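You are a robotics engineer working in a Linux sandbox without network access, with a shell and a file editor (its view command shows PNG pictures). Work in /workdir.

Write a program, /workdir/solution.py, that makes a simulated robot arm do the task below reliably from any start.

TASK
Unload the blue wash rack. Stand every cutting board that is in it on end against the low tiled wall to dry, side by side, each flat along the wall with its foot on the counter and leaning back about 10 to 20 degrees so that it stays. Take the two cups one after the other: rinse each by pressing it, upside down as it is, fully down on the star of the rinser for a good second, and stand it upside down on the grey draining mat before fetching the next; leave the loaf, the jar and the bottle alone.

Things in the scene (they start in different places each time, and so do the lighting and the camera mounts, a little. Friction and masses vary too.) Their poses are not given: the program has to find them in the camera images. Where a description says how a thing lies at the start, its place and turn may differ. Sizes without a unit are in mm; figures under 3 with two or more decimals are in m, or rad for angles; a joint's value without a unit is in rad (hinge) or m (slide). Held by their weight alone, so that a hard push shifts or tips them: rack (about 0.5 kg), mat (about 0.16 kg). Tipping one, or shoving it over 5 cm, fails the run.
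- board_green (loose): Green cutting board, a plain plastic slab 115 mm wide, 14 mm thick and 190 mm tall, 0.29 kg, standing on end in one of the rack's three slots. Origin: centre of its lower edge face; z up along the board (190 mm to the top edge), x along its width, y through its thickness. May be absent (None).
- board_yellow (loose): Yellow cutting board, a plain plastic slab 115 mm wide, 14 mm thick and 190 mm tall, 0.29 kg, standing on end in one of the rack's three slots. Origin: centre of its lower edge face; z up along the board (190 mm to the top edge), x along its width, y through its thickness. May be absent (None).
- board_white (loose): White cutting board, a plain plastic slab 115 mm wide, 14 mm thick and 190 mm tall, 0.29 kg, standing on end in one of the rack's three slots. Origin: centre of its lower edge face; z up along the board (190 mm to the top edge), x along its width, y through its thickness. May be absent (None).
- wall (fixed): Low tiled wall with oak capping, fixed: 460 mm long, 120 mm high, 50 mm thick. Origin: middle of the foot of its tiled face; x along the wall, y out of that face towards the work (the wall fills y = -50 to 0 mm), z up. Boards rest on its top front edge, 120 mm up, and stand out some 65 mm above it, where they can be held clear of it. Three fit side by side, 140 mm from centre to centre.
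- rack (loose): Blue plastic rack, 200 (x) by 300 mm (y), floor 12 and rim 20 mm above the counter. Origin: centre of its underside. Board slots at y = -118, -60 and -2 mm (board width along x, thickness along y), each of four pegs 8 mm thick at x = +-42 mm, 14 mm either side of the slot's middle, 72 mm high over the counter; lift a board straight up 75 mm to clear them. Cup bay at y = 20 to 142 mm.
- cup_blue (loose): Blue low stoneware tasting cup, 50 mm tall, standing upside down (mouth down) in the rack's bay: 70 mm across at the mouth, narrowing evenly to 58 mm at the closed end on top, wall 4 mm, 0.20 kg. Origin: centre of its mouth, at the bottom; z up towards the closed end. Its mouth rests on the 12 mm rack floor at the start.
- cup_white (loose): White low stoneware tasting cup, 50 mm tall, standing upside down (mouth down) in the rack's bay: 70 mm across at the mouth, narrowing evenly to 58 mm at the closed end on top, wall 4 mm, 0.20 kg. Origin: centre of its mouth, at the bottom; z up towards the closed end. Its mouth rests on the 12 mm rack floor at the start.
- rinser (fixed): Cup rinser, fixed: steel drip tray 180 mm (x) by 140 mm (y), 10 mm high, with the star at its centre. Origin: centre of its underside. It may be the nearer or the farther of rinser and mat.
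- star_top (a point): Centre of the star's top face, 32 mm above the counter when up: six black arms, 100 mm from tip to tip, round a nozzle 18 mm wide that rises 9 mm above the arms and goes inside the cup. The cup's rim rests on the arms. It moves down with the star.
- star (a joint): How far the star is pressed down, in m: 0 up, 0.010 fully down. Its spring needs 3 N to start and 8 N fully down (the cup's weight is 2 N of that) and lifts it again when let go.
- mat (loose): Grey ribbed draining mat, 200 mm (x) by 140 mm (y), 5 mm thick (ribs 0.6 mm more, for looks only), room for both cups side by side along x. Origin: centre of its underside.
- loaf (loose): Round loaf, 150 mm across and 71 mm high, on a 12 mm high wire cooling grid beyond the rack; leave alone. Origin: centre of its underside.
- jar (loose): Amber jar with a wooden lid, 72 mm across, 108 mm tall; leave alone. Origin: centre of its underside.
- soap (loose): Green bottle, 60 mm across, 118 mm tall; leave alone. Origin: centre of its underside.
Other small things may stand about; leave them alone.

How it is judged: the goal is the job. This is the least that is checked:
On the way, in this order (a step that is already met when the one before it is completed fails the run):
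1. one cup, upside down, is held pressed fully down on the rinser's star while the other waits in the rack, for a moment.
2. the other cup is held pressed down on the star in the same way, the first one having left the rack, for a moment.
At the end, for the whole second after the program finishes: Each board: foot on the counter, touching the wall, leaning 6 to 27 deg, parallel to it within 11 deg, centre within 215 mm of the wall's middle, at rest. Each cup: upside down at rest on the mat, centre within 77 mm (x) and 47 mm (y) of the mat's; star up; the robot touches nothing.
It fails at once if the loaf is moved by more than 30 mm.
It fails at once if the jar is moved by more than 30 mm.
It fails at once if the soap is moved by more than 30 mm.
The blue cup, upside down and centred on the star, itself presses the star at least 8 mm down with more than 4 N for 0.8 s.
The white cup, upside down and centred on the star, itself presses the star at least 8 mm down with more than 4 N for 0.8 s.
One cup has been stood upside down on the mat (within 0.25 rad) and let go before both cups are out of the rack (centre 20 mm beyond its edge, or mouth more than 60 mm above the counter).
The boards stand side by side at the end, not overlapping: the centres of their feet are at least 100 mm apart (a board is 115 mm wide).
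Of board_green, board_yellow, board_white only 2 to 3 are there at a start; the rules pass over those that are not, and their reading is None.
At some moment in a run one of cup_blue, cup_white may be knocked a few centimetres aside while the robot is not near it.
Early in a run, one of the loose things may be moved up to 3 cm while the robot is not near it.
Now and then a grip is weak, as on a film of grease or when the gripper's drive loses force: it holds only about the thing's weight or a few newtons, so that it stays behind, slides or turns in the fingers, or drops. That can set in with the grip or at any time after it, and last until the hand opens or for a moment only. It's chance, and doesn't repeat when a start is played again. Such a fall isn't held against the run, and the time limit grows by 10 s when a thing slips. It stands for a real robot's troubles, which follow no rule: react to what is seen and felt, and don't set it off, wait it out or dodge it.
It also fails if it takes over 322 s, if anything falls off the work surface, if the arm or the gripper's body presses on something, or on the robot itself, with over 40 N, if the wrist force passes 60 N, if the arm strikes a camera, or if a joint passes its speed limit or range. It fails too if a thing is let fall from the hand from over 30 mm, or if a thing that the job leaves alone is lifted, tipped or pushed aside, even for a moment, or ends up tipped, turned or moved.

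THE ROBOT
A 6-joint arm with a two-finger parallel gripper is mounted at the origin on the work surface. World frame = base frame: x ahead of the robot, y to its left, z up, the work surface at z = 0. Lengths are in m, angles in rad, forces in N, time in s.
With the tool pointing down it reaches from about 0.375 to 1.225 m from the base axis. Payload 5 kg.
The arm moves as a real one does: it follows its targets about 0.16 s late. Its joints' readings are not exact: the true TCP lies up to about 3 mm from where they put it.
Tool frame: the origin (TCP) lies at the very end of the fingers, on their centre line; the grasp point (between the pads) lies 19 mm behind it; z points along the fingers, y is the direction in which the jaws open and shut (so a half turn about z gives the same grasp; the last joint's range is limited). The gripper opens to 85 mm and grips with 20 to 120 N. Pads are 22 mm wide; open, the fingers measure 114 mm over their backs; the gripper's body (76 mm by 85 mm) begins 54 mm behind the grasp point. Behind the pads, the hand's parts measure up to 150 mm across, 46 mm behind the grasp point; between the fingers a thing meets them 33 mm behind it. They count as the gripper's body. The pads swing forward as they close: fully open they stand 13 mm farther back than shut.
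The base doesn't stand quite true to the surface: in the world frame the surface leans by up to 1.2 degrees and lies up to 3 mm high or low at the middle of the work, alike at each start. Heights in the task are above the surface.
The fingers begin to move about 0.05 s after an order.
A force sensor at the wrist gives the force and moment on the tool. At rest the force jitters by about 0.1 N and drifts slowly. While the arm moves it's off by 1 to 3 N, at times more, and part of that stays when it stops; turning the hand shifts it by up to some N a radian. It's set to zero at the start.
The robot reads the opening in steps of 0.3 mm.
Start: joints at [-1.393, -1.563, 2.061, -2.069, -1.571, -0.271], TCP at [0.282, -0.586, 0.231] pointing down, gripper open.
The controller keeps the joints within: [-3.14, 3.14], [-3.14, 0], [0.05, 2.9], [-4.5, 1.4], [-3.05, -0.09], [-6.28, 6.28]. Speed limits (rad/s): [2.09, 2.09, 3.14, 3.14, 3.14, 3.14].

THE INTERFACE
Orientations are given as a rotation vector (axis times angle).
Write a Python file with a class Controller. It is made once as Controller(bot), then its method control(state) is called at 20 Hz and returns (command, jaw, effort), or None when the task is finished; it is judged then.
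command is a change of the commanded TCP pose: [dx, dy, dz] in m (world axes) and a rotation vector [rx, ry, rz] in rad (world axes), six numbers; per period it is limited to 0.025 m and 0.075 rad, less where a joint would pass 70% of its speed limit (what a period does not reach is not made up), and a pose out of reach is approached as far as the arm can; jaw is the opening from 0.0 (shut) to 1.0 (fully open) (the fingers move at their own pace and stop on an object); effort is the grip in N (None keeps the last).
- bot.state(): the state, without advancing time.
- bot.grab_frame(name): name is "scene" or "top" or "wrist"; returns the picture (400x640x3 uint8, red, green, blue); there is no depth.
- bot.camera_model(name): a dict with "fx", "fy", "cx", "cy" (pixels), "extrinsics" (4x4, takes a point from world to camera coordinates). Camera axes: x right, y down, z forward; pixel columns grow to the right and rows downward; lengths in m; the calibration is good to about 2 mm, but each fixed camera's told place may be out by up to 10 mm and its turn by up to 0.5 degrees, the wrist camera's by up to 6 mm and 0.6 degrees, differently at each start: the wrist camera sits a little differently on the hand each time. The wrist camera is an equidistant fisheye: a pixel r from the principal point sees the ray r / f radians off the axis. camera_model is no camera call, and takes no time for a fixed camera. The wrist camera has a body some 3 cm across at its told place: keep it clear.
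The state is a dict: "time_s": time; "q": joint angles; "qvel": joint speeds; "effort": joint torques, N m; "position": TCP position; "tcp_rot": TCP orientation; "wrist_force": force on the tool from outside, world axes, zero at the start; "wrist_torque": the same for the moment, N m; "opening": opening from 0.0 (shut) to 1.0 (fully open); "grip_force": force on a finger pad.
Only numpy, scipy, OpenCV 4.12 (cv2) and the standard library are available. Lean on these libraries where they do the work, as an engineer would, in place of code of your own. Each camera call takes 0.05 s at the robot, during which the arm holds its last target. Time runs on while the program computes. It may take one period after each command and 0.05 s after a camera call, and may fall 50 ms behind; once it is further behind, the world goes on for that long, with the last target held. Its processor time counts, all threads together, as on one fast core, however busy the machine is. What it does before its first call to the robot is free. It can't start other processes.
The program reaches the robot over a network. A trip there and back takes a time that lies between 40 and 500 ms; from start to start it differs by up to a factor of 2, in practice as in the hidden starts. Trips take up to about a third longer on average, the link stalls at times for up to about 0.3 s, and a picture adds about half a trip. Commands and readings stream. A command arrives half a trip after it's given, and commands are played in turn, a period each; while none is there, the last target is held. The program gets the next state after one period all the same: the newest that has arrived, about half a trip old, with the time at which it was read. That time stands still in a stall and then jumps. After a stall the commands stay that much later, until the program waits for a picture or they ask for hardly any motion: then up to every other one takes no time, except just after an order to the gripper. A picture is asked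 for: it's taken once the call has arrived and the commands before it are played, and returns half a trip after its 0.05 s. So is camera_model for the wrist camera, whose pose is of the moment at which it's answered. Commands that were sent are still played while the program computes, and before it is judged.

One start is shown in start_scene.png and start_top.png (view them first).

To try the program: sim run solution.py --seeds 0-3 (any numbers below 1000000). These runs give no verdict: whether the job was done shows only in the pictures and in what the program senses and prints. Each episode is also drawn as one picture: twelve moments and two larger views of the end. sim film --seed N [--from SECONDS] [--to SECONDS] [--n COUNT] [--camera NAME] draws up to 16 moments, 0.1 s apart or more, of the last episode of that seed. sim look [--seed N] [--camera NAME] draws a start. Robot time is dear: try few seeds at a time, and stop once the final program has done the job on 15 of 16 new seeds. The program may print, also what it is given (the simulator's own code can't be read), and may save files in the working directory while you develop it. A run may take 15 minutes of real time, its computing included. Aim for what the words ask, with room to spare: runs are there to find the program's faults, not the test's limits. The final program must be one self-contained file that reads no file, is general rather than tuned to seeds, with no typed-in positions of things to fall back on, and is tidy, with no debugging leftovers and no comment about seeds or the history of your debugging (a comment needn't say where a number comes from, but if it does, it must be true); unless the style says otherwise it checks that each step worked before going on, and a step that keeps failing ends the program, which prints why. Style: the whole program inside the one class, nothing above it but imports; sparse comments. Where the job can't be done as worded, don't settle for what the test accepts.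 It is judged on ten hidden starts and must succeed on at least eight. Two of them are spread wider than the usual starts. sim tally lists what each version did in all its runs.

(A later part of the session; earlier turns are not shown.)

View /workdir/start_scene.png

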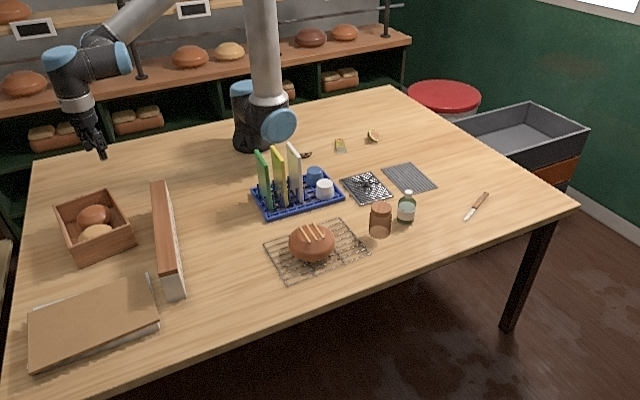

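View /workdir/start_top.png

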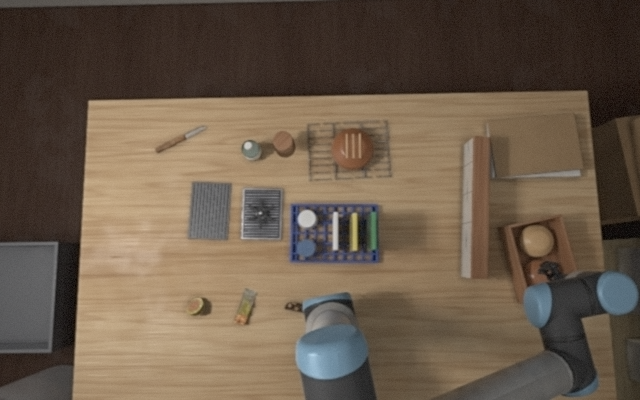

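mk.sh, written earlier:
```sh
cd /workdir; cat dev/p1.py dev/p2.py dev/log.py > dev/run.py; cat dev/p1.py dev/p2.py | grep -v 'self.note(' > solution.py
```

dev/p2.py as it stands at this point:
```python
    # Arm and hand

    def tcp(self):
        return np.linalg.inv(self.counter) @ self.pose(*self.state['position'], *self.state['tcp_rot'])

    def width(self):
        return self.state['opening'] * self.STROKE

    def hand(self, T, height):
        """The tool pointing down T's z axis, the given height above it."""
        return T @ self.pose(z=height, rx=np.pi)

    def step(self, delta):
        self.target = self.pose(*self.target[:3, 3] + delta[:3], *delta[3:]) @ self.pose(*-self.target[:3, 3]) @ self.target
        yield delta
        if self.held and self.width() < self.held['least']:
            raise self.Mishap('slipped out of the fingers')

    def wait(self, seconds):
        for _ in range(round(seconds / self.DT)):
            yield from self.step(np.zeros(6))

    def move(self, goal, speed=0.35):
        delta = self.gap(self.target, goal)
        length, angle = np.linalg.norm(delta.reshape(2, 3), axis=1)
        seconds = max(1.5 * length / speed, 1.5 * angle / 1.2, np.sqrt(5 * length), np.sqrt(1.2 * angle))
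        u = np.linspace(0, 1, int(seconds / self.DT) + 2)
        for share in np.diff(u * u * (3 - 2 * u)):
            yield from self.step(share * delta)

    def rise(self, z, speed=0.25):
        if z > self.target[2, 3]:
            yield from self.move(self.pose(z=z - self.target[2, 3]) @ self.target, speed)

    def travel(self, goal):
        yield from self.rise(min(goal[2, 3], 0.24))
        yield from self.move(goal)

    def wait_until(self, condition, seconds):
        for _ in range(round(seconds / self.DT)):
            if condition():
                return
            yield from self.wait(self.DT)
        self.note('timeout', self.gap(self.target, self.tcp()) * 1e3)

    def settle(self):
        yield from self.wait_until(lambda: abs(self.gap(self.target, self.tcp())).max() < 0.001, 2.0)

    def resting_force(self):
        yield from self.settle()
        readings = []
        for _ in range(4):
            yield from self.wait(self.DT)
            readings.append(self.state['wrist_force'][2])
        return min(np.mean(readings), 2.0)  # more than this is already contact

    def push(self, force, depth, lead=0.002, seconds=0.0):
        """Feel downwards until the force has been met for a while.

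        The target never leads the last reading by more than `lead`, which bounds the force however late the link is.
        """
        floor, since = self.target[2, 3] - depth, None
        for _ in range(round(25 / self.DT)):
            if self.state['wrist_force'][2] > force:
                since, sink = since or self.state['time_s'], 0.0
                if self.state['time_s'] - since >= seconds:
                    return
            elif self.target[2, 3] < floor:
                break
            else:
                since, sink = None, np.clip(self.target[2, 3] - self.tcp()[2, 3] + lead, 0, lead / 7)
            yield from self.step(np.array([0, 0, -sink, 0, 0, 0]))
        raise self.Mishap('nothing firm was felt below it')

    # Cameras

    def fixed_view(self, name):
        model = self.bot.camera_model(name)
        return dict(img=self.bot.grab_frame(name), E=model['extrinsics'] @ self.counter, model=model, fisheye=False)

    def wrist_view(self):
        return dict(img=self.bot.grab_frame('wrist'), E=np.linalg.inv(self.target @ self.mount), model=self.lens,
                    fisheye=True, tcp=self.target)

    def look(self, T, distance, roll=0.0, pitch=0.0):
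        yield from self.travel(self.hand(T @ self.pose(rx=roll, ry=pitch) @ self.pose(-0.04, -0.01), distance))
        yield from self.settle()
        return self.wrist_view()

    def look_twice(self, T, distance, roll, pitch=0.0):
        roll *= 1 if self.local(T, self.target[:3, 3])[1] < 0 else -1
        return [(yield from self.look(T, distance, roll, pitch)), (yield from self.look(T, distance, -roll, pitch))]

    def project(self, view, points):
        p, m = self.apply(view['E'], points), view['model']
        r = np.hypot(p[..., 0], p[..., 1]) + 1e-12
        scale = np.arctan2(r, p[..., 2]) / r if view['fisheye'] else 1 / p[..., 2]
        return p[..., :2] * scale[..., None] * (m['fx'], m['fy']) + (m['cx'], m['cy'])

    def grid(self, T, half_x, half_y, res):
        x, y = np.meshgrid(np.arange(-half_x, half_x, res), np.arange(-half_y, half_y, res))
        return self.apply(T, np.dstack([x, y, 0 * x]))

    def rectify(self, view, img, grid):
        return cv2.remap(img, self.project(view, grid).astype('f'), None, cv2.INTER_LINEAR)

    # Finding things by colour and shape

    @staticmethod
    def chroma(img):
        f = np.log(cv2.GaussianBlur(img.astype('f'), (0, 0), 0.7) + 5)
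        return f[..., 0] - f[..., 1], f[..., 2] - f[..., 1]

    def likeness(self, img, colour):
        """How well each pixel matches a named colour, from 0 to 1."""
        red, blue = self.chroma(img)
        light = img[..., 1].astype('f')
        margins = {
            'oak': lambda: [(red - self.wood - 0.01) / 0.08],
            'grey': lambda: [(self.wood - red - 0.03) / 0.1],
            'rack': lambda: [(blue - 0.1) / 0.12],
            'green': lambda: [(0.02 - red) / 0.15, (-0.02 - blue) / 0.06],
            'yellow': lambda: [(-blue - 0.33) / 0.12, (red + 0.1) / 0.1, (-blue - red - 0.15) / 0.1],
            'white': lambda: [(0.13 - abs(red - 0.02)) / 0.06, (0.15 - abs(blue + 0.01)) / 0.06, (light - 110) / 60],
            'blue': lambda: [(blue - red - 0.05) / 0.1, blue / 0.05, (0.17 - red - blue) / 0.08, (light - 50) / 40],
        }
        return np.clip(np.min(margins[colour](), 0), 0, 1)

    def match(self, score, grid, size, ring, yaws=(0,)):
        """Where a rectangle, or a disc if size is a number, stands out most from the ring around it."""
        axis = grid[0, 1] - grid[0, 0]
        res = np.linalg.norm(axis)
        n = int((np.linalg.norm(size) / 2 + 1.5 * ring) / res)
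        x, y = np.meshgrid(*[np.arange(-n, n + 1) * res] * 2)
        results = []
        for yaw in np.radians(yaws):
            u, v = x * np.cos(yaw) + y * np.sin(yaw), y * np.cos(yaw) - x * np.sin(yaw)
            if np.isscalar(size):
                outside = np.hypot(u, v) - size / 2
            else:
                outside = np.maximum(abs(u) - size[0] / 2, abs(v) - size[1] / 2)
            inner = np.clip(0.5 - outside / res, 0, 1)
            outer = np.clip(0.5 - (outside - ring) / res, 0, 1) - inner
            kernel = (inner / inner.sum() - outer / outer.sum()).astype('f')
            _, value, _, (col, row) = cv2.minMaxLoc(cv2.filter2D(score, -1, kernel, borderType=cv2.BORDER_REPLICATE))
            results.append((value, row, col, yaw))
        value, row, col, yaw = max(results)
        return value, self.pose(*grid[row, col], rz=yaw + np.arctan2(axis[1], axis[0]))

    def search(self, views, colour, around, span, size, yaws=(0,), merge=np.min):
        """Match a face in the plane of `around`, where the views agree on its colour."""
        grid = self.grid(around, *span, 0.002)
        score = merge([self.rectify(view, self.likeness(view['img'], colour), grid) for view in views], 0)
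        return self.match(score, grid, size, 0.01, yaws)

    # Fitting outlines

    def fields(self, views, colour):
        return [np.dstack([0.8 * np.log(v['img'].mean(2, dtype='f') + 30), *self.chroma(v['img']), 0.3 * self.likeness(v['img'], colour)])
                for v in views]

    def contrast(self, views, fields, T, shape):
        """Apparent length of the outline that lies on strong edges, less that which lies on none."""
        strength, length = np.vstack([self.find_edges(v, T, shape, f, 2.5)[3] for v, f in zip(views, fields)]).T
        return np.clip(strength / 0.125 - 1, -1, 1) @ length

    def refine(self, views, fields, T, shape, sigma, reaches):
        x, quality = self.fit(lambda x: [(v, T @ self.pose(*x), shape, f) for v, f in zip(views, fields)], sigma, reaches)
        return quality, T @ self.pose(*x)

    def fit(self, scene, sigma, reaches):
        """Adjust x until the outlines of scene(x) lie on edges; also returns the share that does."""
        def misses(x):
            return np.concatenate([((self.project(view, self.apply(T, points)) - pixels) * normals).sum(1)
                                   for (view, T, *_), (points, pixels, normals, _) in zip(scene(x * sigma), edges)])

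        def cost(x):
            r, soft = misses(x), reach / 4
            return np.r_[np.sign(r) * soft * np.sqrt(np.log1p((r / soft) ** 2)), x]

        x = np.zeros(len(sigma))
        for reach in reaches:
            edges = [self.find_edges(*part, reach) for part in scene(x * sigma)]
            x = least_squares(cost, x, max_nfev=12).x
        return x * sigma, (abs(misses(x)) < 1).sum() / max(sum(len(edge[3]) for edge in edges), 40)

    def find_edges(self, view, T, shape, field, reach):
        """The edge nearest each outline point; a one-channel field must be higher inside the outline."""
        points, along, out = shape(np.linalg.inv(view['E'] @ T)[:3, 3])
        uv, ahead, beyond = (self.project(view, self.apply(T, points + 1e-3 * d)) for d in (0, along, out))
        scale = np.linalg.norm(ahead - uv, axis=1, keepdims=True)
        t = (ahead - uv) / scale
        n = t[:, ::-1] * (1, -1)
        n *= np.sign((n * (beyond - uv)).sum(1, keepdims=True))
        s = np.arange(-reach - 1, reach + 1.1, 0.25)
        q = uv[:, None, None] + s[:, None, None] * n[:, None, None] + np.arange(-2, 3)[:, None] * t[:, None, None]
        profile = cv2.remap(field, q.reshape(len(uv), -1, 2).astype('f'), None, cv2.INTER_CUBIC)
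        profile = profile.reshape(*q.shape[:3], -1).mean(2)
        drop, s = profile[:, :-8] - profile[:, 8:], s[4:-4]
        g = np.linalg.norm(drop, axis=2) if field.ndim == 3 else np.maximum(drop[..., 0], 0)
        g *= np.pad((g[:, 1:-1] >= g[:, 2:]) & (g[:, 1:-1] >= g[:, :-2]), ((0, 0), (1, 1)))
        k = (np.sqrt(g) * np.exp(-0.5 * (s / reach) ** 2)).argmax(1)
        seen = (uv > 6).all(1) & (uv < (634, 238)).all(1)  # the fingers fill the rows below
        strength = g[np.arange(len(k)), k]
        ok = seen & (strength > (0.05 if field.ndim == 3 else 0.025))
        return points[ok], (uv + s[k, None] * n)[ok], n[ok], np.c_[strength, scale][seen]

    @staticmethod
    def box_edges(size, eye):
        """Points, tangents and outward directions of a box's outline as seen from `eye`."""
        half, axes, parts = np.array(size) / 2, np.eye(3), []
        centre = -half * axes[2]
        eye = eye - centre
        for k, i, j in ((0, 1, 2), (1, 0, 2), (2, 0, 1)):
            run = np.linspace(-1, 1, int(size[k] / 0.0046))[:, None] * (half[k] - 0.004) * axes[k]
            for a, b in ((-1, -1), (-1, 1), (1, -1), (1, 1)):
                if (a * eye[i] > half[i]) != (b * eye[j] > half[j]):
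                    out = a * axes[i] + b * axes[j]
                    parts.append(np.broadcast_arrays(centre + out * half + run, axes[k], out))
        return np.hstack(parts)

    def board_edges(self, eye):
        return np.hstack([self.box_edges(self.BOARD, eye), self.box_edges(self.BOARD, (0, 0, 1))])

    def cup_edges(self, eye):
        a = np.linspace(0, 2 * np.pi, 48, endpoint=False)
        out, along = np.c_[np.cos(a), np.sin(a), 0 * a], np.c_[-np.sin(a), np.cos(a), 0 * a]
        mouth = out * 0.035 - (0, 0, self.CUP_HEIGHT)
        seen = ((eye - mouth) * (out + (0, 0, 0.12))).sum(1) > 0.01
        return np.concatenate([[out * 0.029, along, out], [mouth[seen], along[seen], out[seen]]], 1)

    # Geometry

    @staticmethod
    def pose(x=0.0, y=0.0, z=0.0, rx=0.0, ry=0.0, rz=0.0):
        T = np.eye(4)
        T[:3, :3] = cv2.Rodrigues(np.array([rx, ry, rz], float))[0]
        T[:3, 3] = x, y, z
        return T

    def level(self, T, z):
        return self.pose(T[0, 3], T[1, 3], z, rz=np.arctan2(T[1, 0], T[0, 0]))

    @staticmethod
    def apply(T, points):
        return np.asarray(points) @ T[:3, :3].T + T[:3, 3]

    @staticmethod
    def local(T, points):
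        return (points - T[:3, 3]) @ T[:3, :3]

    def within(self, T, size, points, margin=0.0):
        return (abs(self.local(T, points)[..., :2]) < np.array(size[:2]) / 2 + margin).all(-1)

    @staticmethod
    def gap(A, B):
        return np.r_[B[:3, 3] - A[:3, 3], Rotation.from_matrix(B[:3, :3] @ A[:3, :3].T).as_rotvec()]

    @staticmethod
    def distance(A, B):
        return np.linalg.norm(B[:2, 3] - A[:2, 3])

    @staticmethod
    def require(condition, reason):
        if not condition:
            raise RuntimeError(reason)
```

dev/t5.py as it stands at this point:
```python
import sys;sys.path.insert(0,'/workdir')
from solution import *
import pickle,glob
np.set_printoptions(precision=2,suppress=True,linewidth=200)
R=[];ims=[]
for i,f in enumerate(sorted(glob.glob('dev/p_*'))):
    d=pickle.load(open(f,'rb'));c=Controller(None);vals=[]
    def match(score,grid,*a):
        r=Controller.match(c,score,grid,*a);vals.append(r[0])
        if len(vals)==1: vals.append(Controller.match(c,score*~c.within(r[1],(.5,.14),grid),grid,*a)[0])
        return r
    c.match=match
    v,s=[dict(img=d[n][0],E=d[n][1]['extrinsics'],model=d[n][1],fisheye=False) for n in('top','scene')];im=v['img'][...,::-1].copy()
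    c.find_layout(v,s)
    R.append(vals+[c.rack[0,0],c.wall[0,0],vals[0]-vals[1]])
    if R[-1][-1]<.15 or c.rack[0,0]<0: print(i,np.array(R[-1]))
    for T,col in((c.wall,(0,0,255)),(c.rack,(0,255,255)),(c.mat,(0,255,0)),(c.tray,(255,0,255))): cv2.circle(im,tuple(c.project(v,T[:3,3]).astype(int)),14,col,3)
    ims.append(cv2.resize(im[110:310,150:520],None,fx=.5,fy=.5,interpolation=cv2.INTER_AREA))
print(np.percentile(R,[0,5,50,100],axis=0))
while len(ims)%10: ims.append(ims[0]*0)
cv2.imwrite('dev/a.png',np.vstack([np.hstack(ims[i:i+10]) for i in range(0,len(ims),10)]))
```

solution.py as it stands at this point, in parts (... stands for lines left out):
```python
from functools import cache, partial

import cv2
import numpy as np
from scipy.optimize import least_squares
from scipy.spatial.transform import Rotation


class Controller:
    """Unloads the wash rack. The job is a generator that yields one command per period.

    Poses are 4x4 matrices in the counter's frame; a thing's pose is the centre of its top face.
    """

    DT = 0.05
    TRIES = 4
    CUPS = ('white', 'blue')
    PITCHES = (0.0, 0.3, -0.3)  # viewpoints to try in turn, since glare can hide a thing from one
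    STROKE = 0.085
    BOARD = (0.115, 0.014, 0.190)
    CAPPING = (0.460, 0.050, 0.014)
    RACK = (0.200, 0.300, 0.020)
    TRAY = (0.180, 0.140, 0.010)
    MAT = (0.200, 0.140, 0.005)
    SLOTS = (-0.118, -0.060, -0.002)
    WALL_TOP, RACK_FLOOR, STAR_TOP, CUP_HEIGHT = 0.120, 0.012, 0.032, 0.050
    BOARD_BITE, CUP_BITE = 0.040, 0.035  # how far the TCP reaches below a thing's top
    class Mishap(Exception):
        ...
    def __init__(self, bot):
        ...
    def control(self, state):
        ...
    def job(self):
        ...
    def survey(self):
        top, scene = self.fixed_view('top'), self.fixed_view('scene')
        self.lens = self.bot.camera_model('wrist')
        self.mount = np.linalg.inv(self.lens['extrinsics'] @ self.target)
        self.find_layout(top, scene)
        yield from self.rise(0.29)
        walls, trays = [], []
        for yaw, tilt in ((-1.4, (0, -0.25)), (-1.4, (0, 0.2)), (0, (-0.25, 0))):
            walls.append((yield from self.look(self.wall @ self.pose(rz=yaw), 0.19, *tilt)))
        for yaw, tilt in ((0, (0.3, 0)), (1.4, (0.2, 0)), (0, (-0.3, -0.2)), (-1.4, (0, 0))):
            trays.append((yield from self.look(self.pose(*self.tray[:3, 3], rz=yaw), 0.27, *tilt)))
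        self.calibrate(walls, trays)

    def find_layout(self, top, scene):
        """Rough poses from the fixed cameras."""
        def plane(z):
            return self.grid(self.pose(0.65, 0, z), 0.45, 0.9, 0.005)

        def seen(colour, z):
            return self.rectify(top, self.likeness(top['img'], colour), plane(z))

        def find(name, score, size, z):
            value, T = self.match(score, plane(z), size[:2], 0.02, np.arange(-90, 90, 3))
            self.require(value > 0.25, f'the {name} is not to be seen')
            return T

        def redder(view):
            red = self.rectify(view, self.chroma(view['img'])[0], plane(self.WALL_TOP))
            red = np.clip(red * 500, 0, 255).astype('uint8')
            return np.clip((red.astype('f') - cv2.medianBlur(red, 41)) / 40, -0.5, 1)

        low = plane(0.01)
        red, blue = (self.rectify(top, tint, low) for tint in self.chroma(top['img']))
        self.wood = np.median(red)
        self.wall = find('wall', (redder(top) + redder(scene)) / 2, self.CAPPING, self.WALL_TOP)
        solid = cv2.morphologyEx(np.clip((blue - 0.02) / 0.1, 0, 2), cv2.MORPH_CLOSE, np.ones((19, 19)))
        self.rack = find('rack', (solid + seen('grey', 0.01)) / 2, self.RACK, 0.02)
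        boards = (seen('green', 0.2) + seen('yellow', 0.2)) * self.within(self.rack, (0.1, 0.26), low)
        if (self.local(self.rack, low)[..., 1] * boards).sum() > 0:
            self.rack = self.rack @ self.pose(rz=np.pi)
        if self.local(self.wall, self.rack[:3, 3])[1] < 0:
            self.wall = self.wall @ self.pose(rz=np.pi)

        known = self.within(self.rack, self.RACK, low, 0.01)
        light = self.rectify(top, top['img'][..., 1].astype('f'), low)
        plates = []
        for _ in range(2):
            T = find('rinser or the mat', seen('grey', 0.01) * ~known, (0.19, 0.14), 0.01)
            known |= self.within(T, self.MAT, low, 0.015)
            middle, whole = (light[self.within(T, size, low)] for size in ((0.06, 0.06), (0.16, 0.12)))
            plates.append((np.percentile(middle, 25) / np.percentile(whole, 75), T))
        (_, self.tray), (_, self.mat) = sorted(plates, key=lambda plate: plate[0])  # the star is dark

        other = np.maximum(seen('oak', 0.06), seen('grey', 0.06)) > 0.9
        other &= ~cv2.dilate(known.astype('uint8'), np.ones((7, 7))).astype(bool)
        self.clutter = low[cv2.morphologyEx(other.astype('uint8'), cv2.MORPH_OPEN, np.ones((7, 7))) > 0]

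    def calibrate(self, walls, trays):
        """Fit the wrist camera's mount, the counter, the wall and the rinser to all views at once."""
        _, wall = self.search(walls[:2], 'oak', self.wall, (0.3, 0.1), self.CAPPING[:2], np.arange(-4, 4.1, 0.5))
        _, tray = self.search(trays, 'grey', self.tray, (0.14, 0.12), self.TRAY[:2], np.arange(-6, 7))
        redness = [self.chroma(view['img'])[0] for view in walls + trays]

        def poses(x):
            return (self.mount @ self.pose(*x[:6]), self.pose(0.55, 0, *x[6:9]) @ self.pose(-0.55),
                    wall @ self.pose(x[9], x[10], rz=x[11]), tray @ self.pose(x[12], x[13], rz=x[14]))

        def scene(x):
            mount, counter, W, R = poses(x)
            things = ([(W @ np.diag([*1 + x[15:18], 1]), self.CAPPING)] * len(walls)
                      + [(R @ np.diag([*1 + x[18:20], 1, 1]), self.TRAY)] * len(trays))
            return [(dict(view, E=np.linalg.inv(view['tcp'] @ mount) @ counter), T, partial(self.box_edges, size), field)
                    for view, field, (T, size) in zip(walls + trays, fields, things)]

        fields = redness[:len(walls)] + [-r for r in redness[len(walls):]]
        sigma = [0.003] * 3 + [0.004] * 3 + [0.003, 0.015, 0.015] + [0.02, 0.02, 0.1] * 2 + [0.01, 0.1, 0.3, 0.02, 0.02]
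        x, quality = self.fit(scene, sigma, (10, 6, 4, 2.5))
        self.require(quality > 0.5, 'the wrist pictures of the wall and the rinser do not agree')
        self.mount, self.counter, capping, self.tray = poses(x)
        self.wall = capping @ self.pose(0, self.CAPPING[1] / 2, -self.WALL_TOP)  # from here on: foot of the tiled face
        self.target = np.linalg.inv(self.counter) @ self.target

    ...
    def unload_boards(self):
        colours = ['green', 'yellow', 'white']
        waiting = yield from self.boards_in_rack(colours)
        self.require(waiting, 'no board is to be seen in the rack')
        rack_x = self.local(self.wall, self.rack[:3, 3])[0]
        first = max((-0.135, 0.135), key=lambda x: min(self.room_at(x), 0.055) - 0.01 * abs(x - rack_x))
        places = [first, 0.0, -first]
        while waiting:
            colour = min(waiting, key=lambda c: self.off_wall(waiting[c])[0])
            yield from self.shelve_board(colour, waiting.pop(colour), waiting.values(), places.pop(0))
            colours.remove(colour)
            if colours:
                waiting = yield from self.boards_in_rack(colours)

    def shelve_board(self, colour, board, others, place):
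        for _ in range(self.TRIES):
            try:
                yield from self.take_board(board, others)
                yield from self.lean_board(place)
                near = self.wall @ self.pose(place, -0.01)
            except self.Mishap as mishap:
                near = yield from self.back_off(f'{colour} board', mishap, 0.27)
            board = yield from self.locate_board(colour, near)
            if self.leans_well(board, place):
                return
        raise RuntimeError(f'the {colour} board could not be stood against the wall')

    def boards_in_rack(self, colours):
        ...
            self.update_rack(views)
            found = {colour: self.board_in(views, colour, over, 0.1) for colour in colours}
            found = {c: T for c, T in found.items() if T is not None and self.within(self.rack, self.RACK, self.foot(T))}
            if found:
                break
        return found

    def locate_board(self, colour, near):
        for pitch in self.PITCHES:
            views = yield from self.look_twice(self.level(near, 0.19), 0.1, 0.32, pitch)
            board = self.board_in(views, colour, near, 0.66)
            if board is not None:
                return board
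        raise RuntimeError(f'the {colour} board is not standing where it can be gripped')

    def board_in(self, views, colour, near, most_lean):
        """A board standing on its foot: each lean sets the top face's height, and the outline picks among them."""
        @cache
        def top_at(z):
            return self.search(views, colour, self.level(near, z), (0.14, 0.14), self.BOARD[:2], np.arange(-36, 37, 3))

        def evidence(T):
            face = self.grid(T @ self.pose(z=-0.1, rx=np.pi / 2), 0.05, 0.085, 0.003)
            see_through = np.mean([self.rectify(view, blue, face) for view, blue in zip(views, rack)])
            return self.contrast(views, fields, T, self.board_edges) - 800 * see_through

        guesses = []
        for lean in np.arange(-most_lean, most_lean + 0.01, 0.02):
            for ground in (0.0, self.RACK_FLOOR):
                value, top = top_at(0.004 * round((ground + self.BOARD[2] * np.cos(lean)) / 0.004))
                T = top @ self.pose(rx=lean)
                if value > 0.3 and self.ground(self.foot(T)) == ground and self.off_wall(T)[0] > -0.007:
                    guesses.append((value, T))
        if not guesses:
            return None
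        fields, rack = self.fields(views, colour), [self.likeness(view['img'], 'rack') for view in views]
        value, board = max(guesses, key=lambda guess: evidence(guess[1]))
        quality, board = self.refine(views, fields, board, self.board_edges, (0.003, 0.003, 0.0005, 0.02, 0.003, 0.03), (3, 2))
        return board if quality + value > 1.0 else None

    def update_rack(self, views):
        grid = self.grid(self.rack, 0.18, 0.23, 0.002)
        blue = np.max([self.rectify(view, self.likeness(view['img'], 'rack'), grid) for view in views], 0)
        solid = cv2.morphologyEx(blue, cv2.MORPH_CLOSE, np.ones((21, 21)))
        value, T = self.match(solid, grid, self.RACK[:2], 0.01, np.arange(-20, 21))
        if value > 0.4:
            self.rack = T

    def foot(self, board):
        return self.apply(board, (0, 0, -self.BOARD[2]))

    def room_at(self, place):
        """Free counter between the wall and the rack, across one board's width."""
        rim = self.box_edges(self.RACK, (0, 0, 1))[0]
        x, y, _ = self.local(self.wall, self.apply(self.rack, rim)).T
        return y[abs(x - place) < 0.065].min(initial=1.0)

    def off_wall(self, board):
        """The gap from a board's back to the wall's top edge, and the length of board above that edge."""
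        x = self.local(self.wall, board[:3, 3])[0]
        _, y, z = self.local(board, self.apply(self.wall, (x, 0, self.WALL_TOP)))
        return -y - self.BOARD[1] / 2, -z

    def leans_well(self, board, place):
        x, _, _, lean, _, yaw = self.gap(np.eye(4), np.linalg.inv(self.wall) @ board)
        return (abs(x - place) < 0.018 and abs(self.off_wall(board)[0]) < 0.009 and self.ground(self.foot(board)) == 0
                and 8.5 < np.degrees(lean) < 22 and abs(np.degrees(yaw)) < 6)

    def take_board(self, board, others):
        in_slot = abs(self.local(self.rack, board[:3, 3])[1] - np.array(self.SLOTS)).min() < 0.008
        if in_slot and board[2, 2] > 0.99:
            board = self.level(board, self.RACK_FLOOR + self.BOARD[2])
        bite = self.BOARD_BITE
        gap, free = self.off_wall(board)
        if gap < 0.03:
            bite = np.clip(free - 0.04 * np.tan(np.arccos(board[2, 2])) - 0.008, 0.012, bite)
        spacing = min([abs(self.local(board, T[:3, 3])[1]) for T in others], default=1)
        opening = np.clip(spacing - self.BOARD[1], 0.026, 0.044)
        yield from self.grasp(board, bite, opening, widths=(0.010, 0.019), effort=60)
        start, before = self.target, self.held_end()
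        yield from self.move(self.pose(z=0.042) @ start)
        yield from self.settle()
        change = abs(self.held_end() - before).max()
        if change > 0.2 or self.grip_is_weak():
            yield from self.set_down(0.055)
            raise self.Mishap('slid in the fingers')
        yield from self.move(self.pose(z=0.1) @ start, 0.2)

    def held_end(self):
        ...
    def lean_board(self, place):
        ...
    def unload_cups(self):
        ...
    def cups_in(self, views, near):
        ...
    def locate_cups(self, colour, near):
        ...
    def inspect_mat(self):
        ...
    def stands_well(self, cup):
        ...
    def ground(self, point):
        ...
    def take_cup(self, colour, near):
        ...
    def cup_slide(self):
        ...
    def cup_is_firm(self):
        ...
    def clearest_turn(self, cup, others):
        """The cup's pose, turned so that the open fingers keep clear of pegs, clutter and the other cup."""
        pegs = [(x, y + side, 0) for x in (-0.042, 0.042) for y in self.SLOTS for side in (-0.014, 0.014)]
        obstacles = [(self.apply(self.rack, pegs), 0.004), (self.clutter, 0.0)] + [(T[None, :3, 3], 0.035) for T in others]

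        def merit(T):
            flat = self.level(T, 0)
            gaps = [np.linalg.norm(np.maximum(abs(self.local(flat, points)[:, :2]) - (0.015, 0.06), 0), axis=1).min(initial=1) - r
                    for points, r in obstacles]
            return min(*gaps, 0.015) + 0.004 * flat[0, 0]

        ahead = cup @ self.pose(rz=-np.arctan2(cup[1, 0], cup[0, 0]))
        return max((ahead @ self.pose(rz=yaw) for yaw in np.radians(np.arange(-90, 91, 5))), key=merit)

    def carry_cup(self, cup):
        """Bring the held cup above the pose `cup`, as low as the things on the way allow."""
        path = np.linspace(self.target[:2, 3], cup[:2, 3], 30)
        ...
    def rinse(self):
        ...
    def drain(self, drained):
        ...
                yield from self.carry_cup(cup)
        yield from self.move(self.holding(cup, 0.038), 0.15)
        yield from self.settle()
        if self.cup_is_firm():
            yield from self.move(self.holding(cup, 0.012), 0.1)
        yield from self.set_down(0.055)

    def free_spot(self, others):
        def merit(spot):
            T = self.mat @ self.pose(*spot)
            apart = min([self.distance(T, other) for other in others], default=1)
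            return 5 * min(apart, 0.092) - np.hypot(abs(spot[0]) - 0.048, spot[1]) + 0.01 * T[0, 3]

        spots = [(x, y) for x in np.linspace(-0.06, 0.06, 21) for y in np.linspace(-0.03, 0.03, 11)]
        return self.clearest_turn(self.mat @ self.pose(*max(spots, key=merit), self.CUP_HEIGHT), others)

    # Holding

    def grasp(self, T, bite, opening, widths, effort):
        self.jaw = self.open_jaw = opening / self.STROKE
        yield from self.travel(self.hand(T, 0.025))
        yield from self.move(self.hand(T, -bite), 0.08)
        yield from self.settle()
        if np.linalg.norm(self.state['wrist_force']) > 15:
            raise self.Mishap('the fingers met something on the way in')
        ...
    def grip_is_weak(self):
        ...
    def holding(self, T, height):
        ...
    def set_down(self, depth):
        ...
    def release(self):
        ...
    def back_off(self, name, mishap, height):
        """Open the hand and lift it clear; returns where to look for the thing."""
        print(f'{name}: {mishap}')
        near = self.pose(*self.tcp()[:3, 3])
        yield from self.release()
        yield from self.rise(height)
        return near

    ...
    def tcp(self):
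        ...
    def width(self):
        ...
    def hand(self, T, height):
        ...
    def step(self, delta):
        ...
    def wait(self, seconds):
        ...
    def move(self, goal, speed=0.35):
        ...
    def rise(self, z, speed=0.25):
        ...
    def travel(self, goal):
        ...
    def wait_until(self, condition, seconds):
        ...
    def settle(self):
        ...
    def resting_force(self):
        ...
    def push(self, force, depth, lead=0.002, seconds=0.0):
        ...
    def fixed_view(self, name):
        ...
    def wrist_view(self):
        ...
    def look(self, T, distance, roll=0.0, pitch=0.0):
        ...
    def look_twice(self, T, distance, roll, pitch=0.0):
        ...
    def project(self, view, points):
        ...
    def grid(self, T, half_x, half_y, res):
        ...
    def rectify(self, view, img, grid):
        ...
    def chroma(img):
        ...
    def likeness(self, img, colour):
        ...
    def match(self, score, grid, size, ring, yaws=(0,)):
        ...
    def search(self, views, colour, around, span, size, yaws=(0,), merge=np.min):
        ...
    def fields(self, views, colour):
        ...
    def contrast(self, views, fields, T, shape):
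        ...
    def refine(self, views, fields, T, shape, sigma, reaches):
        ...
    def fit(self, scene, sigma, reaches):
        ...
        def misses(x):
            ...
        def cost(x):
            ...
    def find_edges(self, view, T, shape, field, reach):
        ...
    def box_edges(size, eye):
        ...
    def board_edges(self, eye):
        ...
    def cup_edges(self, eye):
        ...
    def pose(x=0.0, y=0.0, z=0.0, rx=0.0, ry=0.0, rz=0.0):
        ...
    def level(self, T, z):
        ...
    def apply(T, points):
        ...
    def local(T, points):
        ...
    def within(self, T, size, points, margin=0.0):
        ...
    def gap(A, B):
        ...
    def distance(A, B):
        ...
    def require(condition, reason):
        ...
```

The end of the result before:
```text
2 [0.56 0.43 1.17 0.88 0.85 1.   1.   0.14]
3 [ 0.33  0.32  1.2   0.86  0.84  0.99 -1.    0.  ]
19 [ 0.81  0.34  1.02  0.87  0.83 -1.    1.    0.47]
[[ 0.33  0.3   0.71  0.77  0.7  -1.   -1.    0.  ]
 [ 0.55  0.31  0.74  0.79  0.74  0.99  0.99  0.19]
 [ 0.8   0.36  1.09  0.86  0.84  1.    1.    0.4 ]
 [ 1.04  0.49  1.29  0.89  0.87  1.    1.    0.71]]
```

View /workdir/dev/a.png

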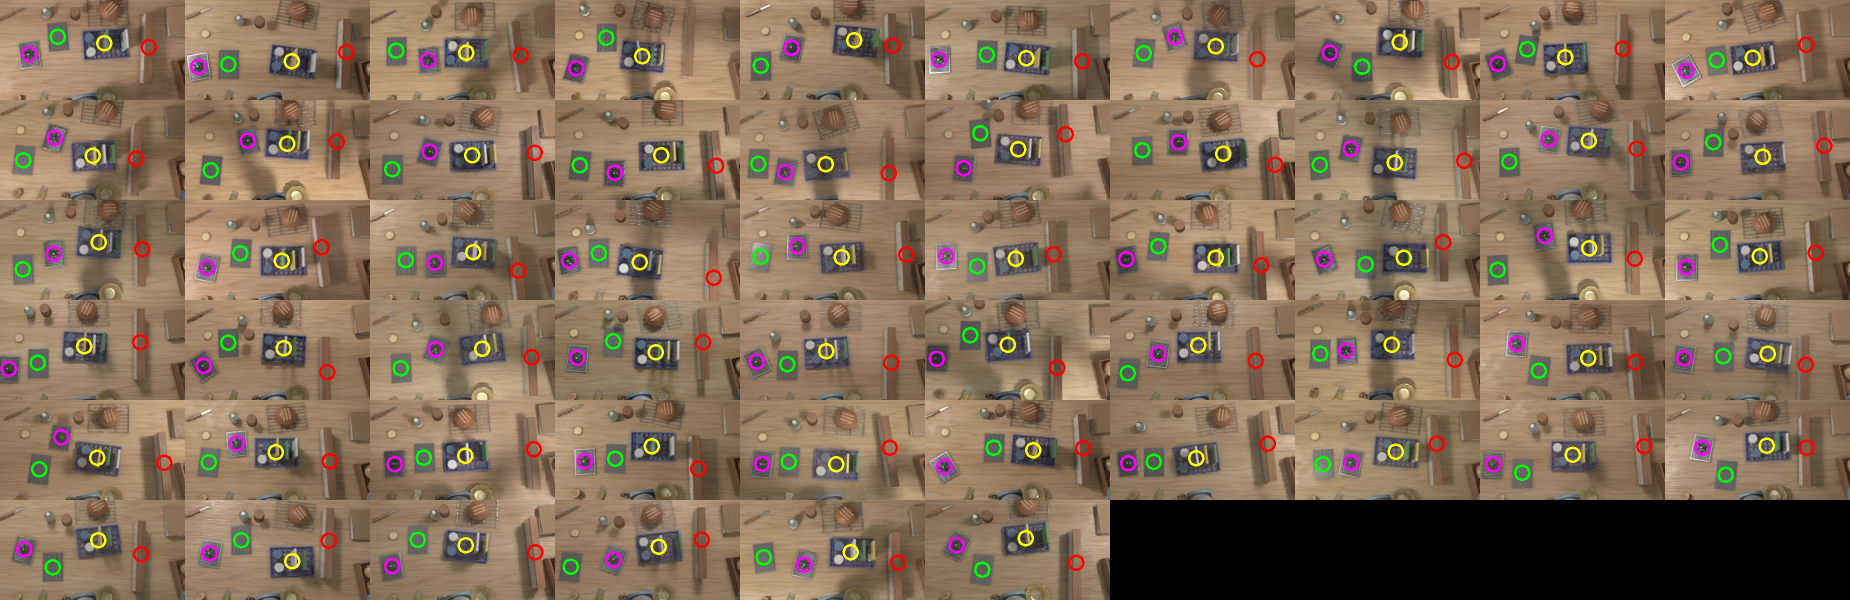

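```bash
cd /workdir; python3 - <<'E'
s=open('dev/p1.py').read()
def sub(a,b):
    global s
    assert a in s,a
    s=s.replace(a,b)
def rep(a,b,new):
    global s
    i=s.index(a);j=s.index(b,i) if b else len(s);s=s[:i]+new+s[j:]
rep("    def find_layout","    def calibrate",'''    def find_layout(self, top, scene):
        """Rough poses from the fixed cameras."""
        def plane(z):
            return self.grid(self.pose(0.65, 0, z), 0.45, 0.9, 0.005)

        def seen(colour, z):
            return self.rectify(top, self.likeness(top['img'], colour), plane(z))

        def redder(view):
            tint = self.rectify(view, self.chroma(view['img'])[0], plane(self.WALL_TOP))
            tint = np.clip(tint * 500, 0, 255).astype('uint8')
            return np.clip((tint.astype('f') - cv2.medianBlur(tint, 41)) / 40, 0, 1)

        def find(name, score, size, z):
            value, T = self.match(score, plane(z), size[:2], 0.02, np.arange(-90, 90, 3))
            self.require(value > 0.25, f'the {name} is not to be seen')
            return T

        low = plane(0.01)
        red, blue = (self.rectify(top, tint, low) for tint in self.chroma(top['img']))
        light = self.rectify(top, top['img'][..., 1], low)
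        self.wood = np.median(red)
        on_counter = ndimage.binary_erosion(cv2.medianBlur(light, 61) > 0.5 * np.median(light), iterations=8)
        self.wall = find('wall', np.maximum(redder(top), redder(scene)) * on_counter, self.CAPPING, self.WALL_TOP)
        solid = ndimage.grey_closing(np.clip((blue - 0.02) / 0.1, 0, 2), 19)
        self.rack = find('rack', (solid + seen('grey', 0.01)) / 2, self.RACK, self.RACK[2])
        known = self.within(self.rack, self.RACK, low, 0.01)
        _, white_cup = self.match(seen('grey', 0.01) * light * known, low, 0.065, 0.015)
        if self.local(self.rack, white_cup[:3, 3])[1] < 0:
            self.rack = self.rack @ self.pose(rz=np.pi)
        if self.local(self.wall, self.rack[:3, 3])[1] < 0:
            self.wall = self.wall @ self.pose(rz=np.pi)

        plates = []
        for _ in range(2):
            T = find('rinser or the mat', seen('grey', 0.01) * ~known, np.add(self.MAT, self.TRAY) / 2, 0.01)
            known |= self.within(T, self.MAT, low, 0.015)
            middle, whole = (light[self.within(T, size, low)] for size in ((0.06, 0.06), (0.16, 0.12)))
            plates.append((np.percentile(middle, 25) / np.percentile(whole, 75), T))
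        (_, self.tray), (_, self.mat) = sorted(plates, key=lambda plate: plate[0])  # the star is dark

        other = (np.maximum(seen('oak', 0.06), seen('grey', 0.06)) > 0.9) & ~ndimage.binary_dilation(known, iterations=3)
        self.clutter = low[ndimage.binary_opening(other, np.ones((7, 7))) & on_counter]

''')
sub("from scipy.optimize","from scipy import ndimage\nfrom scipy.optimize")
sub('''        _, wall = self.search(walls[:2], 'oak', self.wall, (0.3, 0.1), self.CAPPING[:2], np.arange(-4, 4.1, 0.5))
        _, tray = self.search(trays, 'grey', self.tray, (0.14, 0.12), self.TRAY[:2], np.arange(-6, 7))
        redness = [self.chroma(view['img'])[0] for view in walls + trays]
''','''        redness = [self.chroma(view['img'])[0] for view in walls + trays]
        fields = redness[:len(walls)] + [-red for red in redness[len(walls):]]
        self.wood = np.median([red[:self.CLEAR_ROWS] for red in redness])
        _, wall = self.search(walls[:2], 'oak', self.wall, (0.3, 0.1), self.CAPPING[:2], np.arange(-5, 5.1, 0.5), np.mean)
        _, tray = self.search(trays, 'grey', self.tray, (0.14, 0.12), self.TRAY[:2], np.arange(-8, 9))
''')
sub("        fields = redness[:len(walls)] + [-r for r in redness[len(walls):]]\n","")
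sub('''        self.calibrate(walls, trays)
''','''        self.calibrate(walls, trays)
        self.find_things_at_wall(walls[0])
''')
sub("    # Boards\n",'''    def find_things_at_wall(self, view):
        """Low things, such as the cooling grid's wires, that stand where a board's foot might go."""
        view = dict(view, E=np.linalg.inv(view['tcp'] @ self.mount) @ self.counter)
        strip = self.grid(self.wall @ self.pose(0, 0.045, 0.012), 0.25, 0.025, 0.001)
        red, blue = self.chroma(view['img'])
        greyness = ndimage.gaussian_filter(self.rectify(view, blue - red, strip), 1)
        self.at_wall = strip[greyness - ndimage.grey_opening(greyness, 15) > 0.13]

    # Boards
''')
rep("        rack_x = self.local","        while waiting","        places = self.plan_places(len(waiting))\n")
sub("    def shelve_board(self, colour, board, others, place):\n",'''    def plan_places(self, count):
        """Three places side by side along the wall, the first `count` of them as roomy and as near as can be."""
        def merit(row):
            return sum(min(self.room_at(x), 0.052) - 0.001 * abs(x - rack_x) for x in row[:count]) - 0.01 * abs(row[1])

        rack_x = self.local(self.wall, self.rack[:3, 3])[0]
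        return max(([x - pitch, x, x + pitch] for x in np.linspace(-0.04, 0.04, 9) for pitch in (-0.132, 0.132)), key=merit)

    def shelve_board(self, colour, board, others, place):
        if not self.aligned(board, self.rack):
            board = yield from self.locate_board(colour, board)
''')
rep("    def locate_board","        def evidence",'''    def locate_board(self, colour, near):
        for pitch in self.PITCHES:
            views = yield from self.look_twice(self.level(near, 0.19), 0.1, 0.32, pitch)
            board = self.board_in(views, colour, near, 0.66)
            if board is not None:
                if self.aligned(board, near):
                    return board
                near = board
        raise RuntimeError(f'the {colour} board is not standing where it can be gripped')

    def board_in(self, views, colour, near, most_lean):
        """A board standing on its foot: each lean sets the top face's height, and the outline picks among them."""
        @cache
        def top_at(z):
            return self.search(views, colour, self.level(rough, z), (0.11, 0.06), self.BOARD[:2], np.arange(-15, 16, 3))

''')
sub('''        guesses = []
''','''        around = self.pose(*near[:2, 3], self.BOARD[2] * np.cos(most_lean / 2) + 0.008, rz=self.heading(self.wall))
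        _, rough = self.search(views, colour, around, (0.16, 0.19), self.BOARD[:2], np.arange(-90, 90, 4))
        guesses = []
''')
sub("        solid = cv2.morphologyEx(blue, cv2.MORPH_CLOSE, np.ones((21, 21)))\n        value, T = self.match(solid,","        value, T = self.match(ndimage.grey_closing(blue, 21),")
rep("    def room_at","    def leans_well",'''    def room_at(self, place):
        """Free counter in front of the wall, across one board's width."""
        rim = self.apply(self.rack, self.box_edges(self.RACK, (0, 0, 1))[0])
        x, y, _ = self.local(self.wall, np.vstack([rim, self.at_wall])).T
        return y[abs(x - place) < 0.063].min(initial=1.0)

    def off_wall(self, board):
        """The gap from a board's back to the wall's top edge, and the length of board above that edge."""
        above = (board[2, 3] - self.WALL_TOP) / board[2, 2]
        return self.local(self.wall, self.apply(board, (0, 0, -above)))[1] - self.BOARD[1] / 2 / board[2, 2], above

''')
sub("        if in_slot and board[2, 2] > 0.99:\n            board = self.level(board, self.RACK_FLOOR + self.BOARD[2])","        if board[2, 2] > np.cos(0.14 if in_slot else 0.085):\n            board = self.level(board, self.ground(board[:3, 3]) + self.BOARD[2])")
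sub('''        spacing = min([abs(self.local(board, T[:3, 3])[1]) for T in others], default=1)
''','''        tops = [self.local(board, self.apply(T, (x, 0, 0))) for T in others for x in np.linspace(-0.058, 0.058, 13)]
        spacing = min([abs(y) for x, y, _ in tops if abs(x) < 0.025], default=1)
''')
sub("near = self.pose(*self.tcp()[:3, 3])","near = self.level(self.tcp(), 0)")
sub("(self.clutter, 0.0)]","(self.clutter, 0.02)]")
rep("    def free_spot","    # Holding",'''    def free_spot(self, others):
        """A place on the mat clear of the other cup and of clutter; the first cup goes to the far end."""
        def merit(spot):
            T = self.mat @ self.pose(*spot)
            apart = min([self.distance(T, other) for other in others], default=1)
            clear = np.linalg.norm(self.clutter[:, :2] - T[:2, 3], axis=1).min(initial=0.085)
            return 5 * min(apart, 0.092) + 2 * clear - np.hypot(abs(spot[0]) - 0.048, spot[1])

        along = np.linspace(-0.06, 0.06, 21) if others else (0.042, 0.048)
        spot = max(((x, y) for x in along for y in np.linspace(-0.028, 0.028, 9)), key=merit)
        return self.clearest_turn(self.mat @ self.pose(*spot, self.CUP_HEIGHT), others)

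''')
open('dev/p1.py','w').write(s)
s=open('dev/p2.py').read()
sub('''            if condition():
                return
            yield from self.wait(self.DT)
        self.note('timeout', self.gap(self.target, self.tcp()) * 1e3)
''','''            if condition():
                return True
            yield from self.wait(self.DT)
        self.note('timeout', self.gap(self.target, self.tcp()) * 1e3)
        return False
''')
sub('''        yield from self.wait_until(lambda: abs(self.gap(self.target, self.tcp())).max() < 0.001, 2.0)
''','''        if not (yield from self.wait_until(lambda: abs(self.gap(self.target, self.tcp())).max() < 0.001, 2.0)):
            if np.linalg.norm(self.state['wrist_force']) < 6:  # not blocked, so some of the motion was out of reach
                self.target = self.tcp()
''')
sub("(uv < (634, 238)).all(1)  # the fingers fill the rows below","(uv < (field.shape[1] - 6, self.CLEAR_ROWS)).all(1)")
sub('''    def level(self, T, z):
        return self.pose(T[0, 3], T[1, 3], z, rz=np.arctan2(T[1, 0], T[0, 0]))
''','''    @staticmethod
    def heading(T):
        return np.arctan2(T[1, 0], T[0, 0])

    def level(self, T, z):
        return self.pose(T[0, 3], T[1, 3], z, rz=self.heading(T))

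    def aligned(self, A, B):
        return abs(np.sin(self.heading(A) - self.heading(B))) < 0.5
''')
open('dev/p2.py','w').write(s)
s=open('dev/p1.py').read()
sub("-np.arctan2(cup[1, 0], cup[0, 0])","-self.heading(cup)")
sub("    STROKE = 0.085\n","    STROKE = 0.085\n    CLEAR_ROWS = 238  # the fingers fill the wrist picture below this row\n")
open('dev/p1.py','w').write(s)
E
sh dev/mk.sh; python3 dev/t5.py; python3 dev/t4.py 683424 778221 796578 | grep -v '\[(' | cut -c1-120
```

```text
2 [  0.49   0.38   1.17 100.04   0.88   0.85   1.     1.     0.11]
3 [ 0.6   0.48  1.2  83.51  0.86  0.84  0.99  1.    0.12]
13 [  0.65   0.55   0.87 105.74   0.86   0.84   1.     1.     0.1 ]
14 [ 0.55  0.43  0.92 86.58  0.88  0.86  0.99  0.99  0.12]
15 [ 0.55  0.43  0.95 99.01  0.87  0.84  0.99  1.    0.11]
20 [ 0.49  0.44  1.   89.81  0.84  0.74  1.    1.    0.06]
21 [ 0.59  0.46  1.   96.79  0.85  0.82  1.    0.99  0.13]
31 [ 0.62  0.47  1.29 99.74  0.88  0.85  0.99  1.    0.15]
36 [ 0.61  0.5   1.17 99.95  0.86  0.86  1.    1.    0.11]
41 [ 0.63  0.5   1.14 99.51  0.88  0.84  1.    1.    0.13]
42 [  0.55   0.52   1.18 128.7    0.86   0.85   1.     1.     0.03]
45 [ 0.52  0.44  1.1  90.92  0.89  0.85  0.99  1.    0.09]
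52 [ 0.59  0.48  1.08 99.84  0.84  0.84  0.99  1.    0.11]
[[  0.49   0.32   0.71  54.48   0.77   0.7    0.99   0.99   0.03]
 [  0.52   0.35   0.74  74.92   0.79   0.74   0.99   0.99   0.1 ]
 [  0.68   0.43   1.09  99.1    0.86   0.84   1.     1.     0.23]
 [  0.81   0.57   1.29 128.7    0.89   0.87   1.     1.     0.45]]
683424 27.4083 green WALL v0.87 q0.53 c192.0/117.1 [-53.4 339.2 200. ] [3.5 0.2 6.1] foot 10.4 off 334.6 1.4s 
683424 27.4083 yellow none 0.15 0.00
683424 27.4083 white WALL v0.89 q0.85 c250.3/174.1 [-40.6 440.4 200. ] [  0.5  -0.2 -79.1] foot 10.0 off 77.3 1.3s 
683424 52.5833 green WALL v0.85 q0.69 c156.3/42.2 [-132.3  -11.7  179.5] [14.9  0.6 -0.4] foot -4.1 off -3.0 0.9s 
683424 57.9583 yellow none 0.14 0.00
683424 57.9583 white WALL v0.86 q0.86 c226.1/165.4 [-40.3 439.6 200.6] [  0.4  -0.3 -79. ] foot 10.6 off 77.8 1.3s 
683424 61.9917 yellow none 0.19 0.00
683424 61.9917 white WALL v0.80 q0.92 c213.5/197.8 [-40.2 440.2 199.9] [  0.2  -0.1 -78.9] foot 9.9 off 77.8 1.0s 
778221 23.275 green rack v0.93 q0.62 c215.2/180.8 [ 96.3 173.3 199.5] [ 0.1 -0.3 -1.8] foot 9.5 off 166.3 0.9s [-12.6 -6
778221 23.275 white rack v0.87 q0.80 c228.1/220.3 [109.6 114.3 200. ] [ 4.5 -0.  -1.5] foot 10.5 off 113.1 1.3s [   2.4 
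778221 38.975 white WALL v0.89 q0.90 c159.4/25.6 [134.5  -9.1 184.1] [14.3 -0.5 -0.2] foot -0.0 off 0.0 1.1s 
778221 42.3333 green rack v0.93 q0.68 c213.7/200.4 [ 94.4 173.7 198.9] [ 0.1 -0.1 -1.2] foot 8.9 off 166.7 1.3s [-14.5 -
778221 42.3333 white rack v0.66 q0.98 c87.2/34.2 [133.6 -12.  183.6] [14.4 -0.4 -0.1] foot -0.4 off -2.8 1.1s [  29.8 -2
778221 59.725 green WALL v0.91 q0.80 c137.3/12.9 [  4.2 -11.2 180.7] [16.4  0.2  0.1] foot -1.6 off -0.6 1.0s 
778221 68.7417 green WALL v0.60 q0.85 c89.3/0.0 [  4.3 -18.8 160.2] [31.9 -0.6 -0. ] foot -1.1 off -1.7 1.0s 
778221 80.3 green WALL v0.60 q0.87 c61.3/0.0 [  3.1 -18.7 161.2] [31.8 -0.8 -0.4] foot -0.2 off -1.2 0.8s 
778221 91.8167 green WALL v0.60 q0.49 c44.8/23.6 [  2.1 -16.6 150.4] [37.5 -0.5 -1.3] foot -0.5 off -1.7 0.9s 
796578 26.2 green WALL v0.91 q0.65 c150.6/149.2 [ 15.2 132.6 198.3] [2.7 0.3 7.8] foot 8.5 off 127.9 1.0s 
796578 26.2 yellow WALL v0.86 q0.43 c98.7/82.5 [ -7.1 244.4 199.7] [-2.4 -0.2  9.9] foot 9.9 off 230.1 0.9s 
796578 26.2 white WALL v0.87 q0.78 c178.5/133.4 [ 10.4 190.4 198.7] [ 0.  -0.   7.9] foot 8.7 off 181.6 1.2s 
796578 50.3667 green WALL v0.90 q0.65 c99.8/51.2 [136.   -9.3 182.1] [13.9 -0.2 -0.7] foot -2.3 off -1.1 0.7s 
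796578 55.0333 yellow WALL v0.86 q0.45 c98.0/95.7 [ -7.1 245.  200.2] [-1.5 -0.2  9.9] foot 10.3 off 232.1 0.9s 
796578 55.0333 white WALL v0.88 q0.79 c195.5/156.7 [ 10.4 190.6 198.9] [ 0.  -0.   7.7] foot 8.9 off 182.0 1.2s 
796578 79.15 white WALL v0.88 q0.70 c186.7/54.2 [  0.5  -9.8 182.3] [14.   0.1  0.2] foot -2.1 off -1.5 0.7s 
796578 83.7917 yellow WALL v0.86 q0.57 c113.9/110.4 [ -8.9 244.6 200.3] [1.  0.2 9.6] foot 10.3 off 235.6 0.9s 
796578 108.3917 yellow WALL v0.90 q0.74 c173.9/0.0 [-135.9  -10.5  183.9] [15.3 -0.1 -1.4] foot 0.6 off -0.3 0.9s 
796578 115.1833 [] [0.16, 0.0] []
796578 132.0917 [] [0.14, 0.0] []
```

```bash
cd /workdir; python3 - <<'E'
s=open('dev/p1.py').read()
def sub(a,b):
    global s
    assert a in s,a
    s=s.replace(a,b)
def rep(a,b,new):
    global s
    i=s.index(a);j=s.index(b,i) if b else len(s);s=s[:i]+new+s[j:]
rep("        def redder","        def find(",'''        def redder(view, grid):
            tint = np.clip(self.rectify(view, self.chroma(view['img'])[0], grid) * 500, 0, 255).astype('uint8')
            return (tint.astype('f') - cv2.medianBlur(tint, 41)) / 40

''')
sub("        self.wall = find('wall', np.maximum(redder(top), redder(scene)) * on_counter, self.CAPPING, self.WALL_TOP)\n","")
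sub('''        if self.local(self.wall, self.rack[:3, 3])[1] < 0:
''','''
        inwards = (self.rack[:3, 3] - low) * (1, 1, 0)
        face = plane(0.05) + self.CAPPING[1] / 2 * inwards / (np.linalg.norm(inwards, axis=2, keepdims=True) + 1e-6)
        cues = [redder(top, plane(self.WALL_TOP)), redder(scene, plane(self.WALL_TOP)), -redder(top, face)]  # oak over tiles
        score = np.clip(cues, 0, 1).sum(0) / 2 * on_counter * ~known
        self.wall = find('wall', score, self.CAPPING, self.WALL_TOP)
        if self.local(self.wall, self.rack[:3, 3])[1] < 0:
''')
open('dev/p1.py','w').write(s)
E
sed -i 's/len(vals)==1/len(vals)==3/; s/vals\[0\]-vals\[1\]/vals[2]-vals[3]/' dev/t5.py; sh dev/mk.sh; python3 dev/t5.py
```

View /workdir/dev/a.png

```text
3 [ 1.2  83.51  0.34  0.3   0.86  0.84  0.99  1.    0.05]
[[  0.71  54.48   0.34   0.25   0.77   0.7    0.99   0.99   0.05]
 [  0.74  74.92   0.56   0.28   0.79   0.74   0.99   0.99   0.26]
 [  1.09  99.1    0.84   0.34   0.86   0.84   1.     1.     0.49]
 [  1.29 128.7    1.11   0.44   0.89   0.87   1.     1.     0.79]]
```

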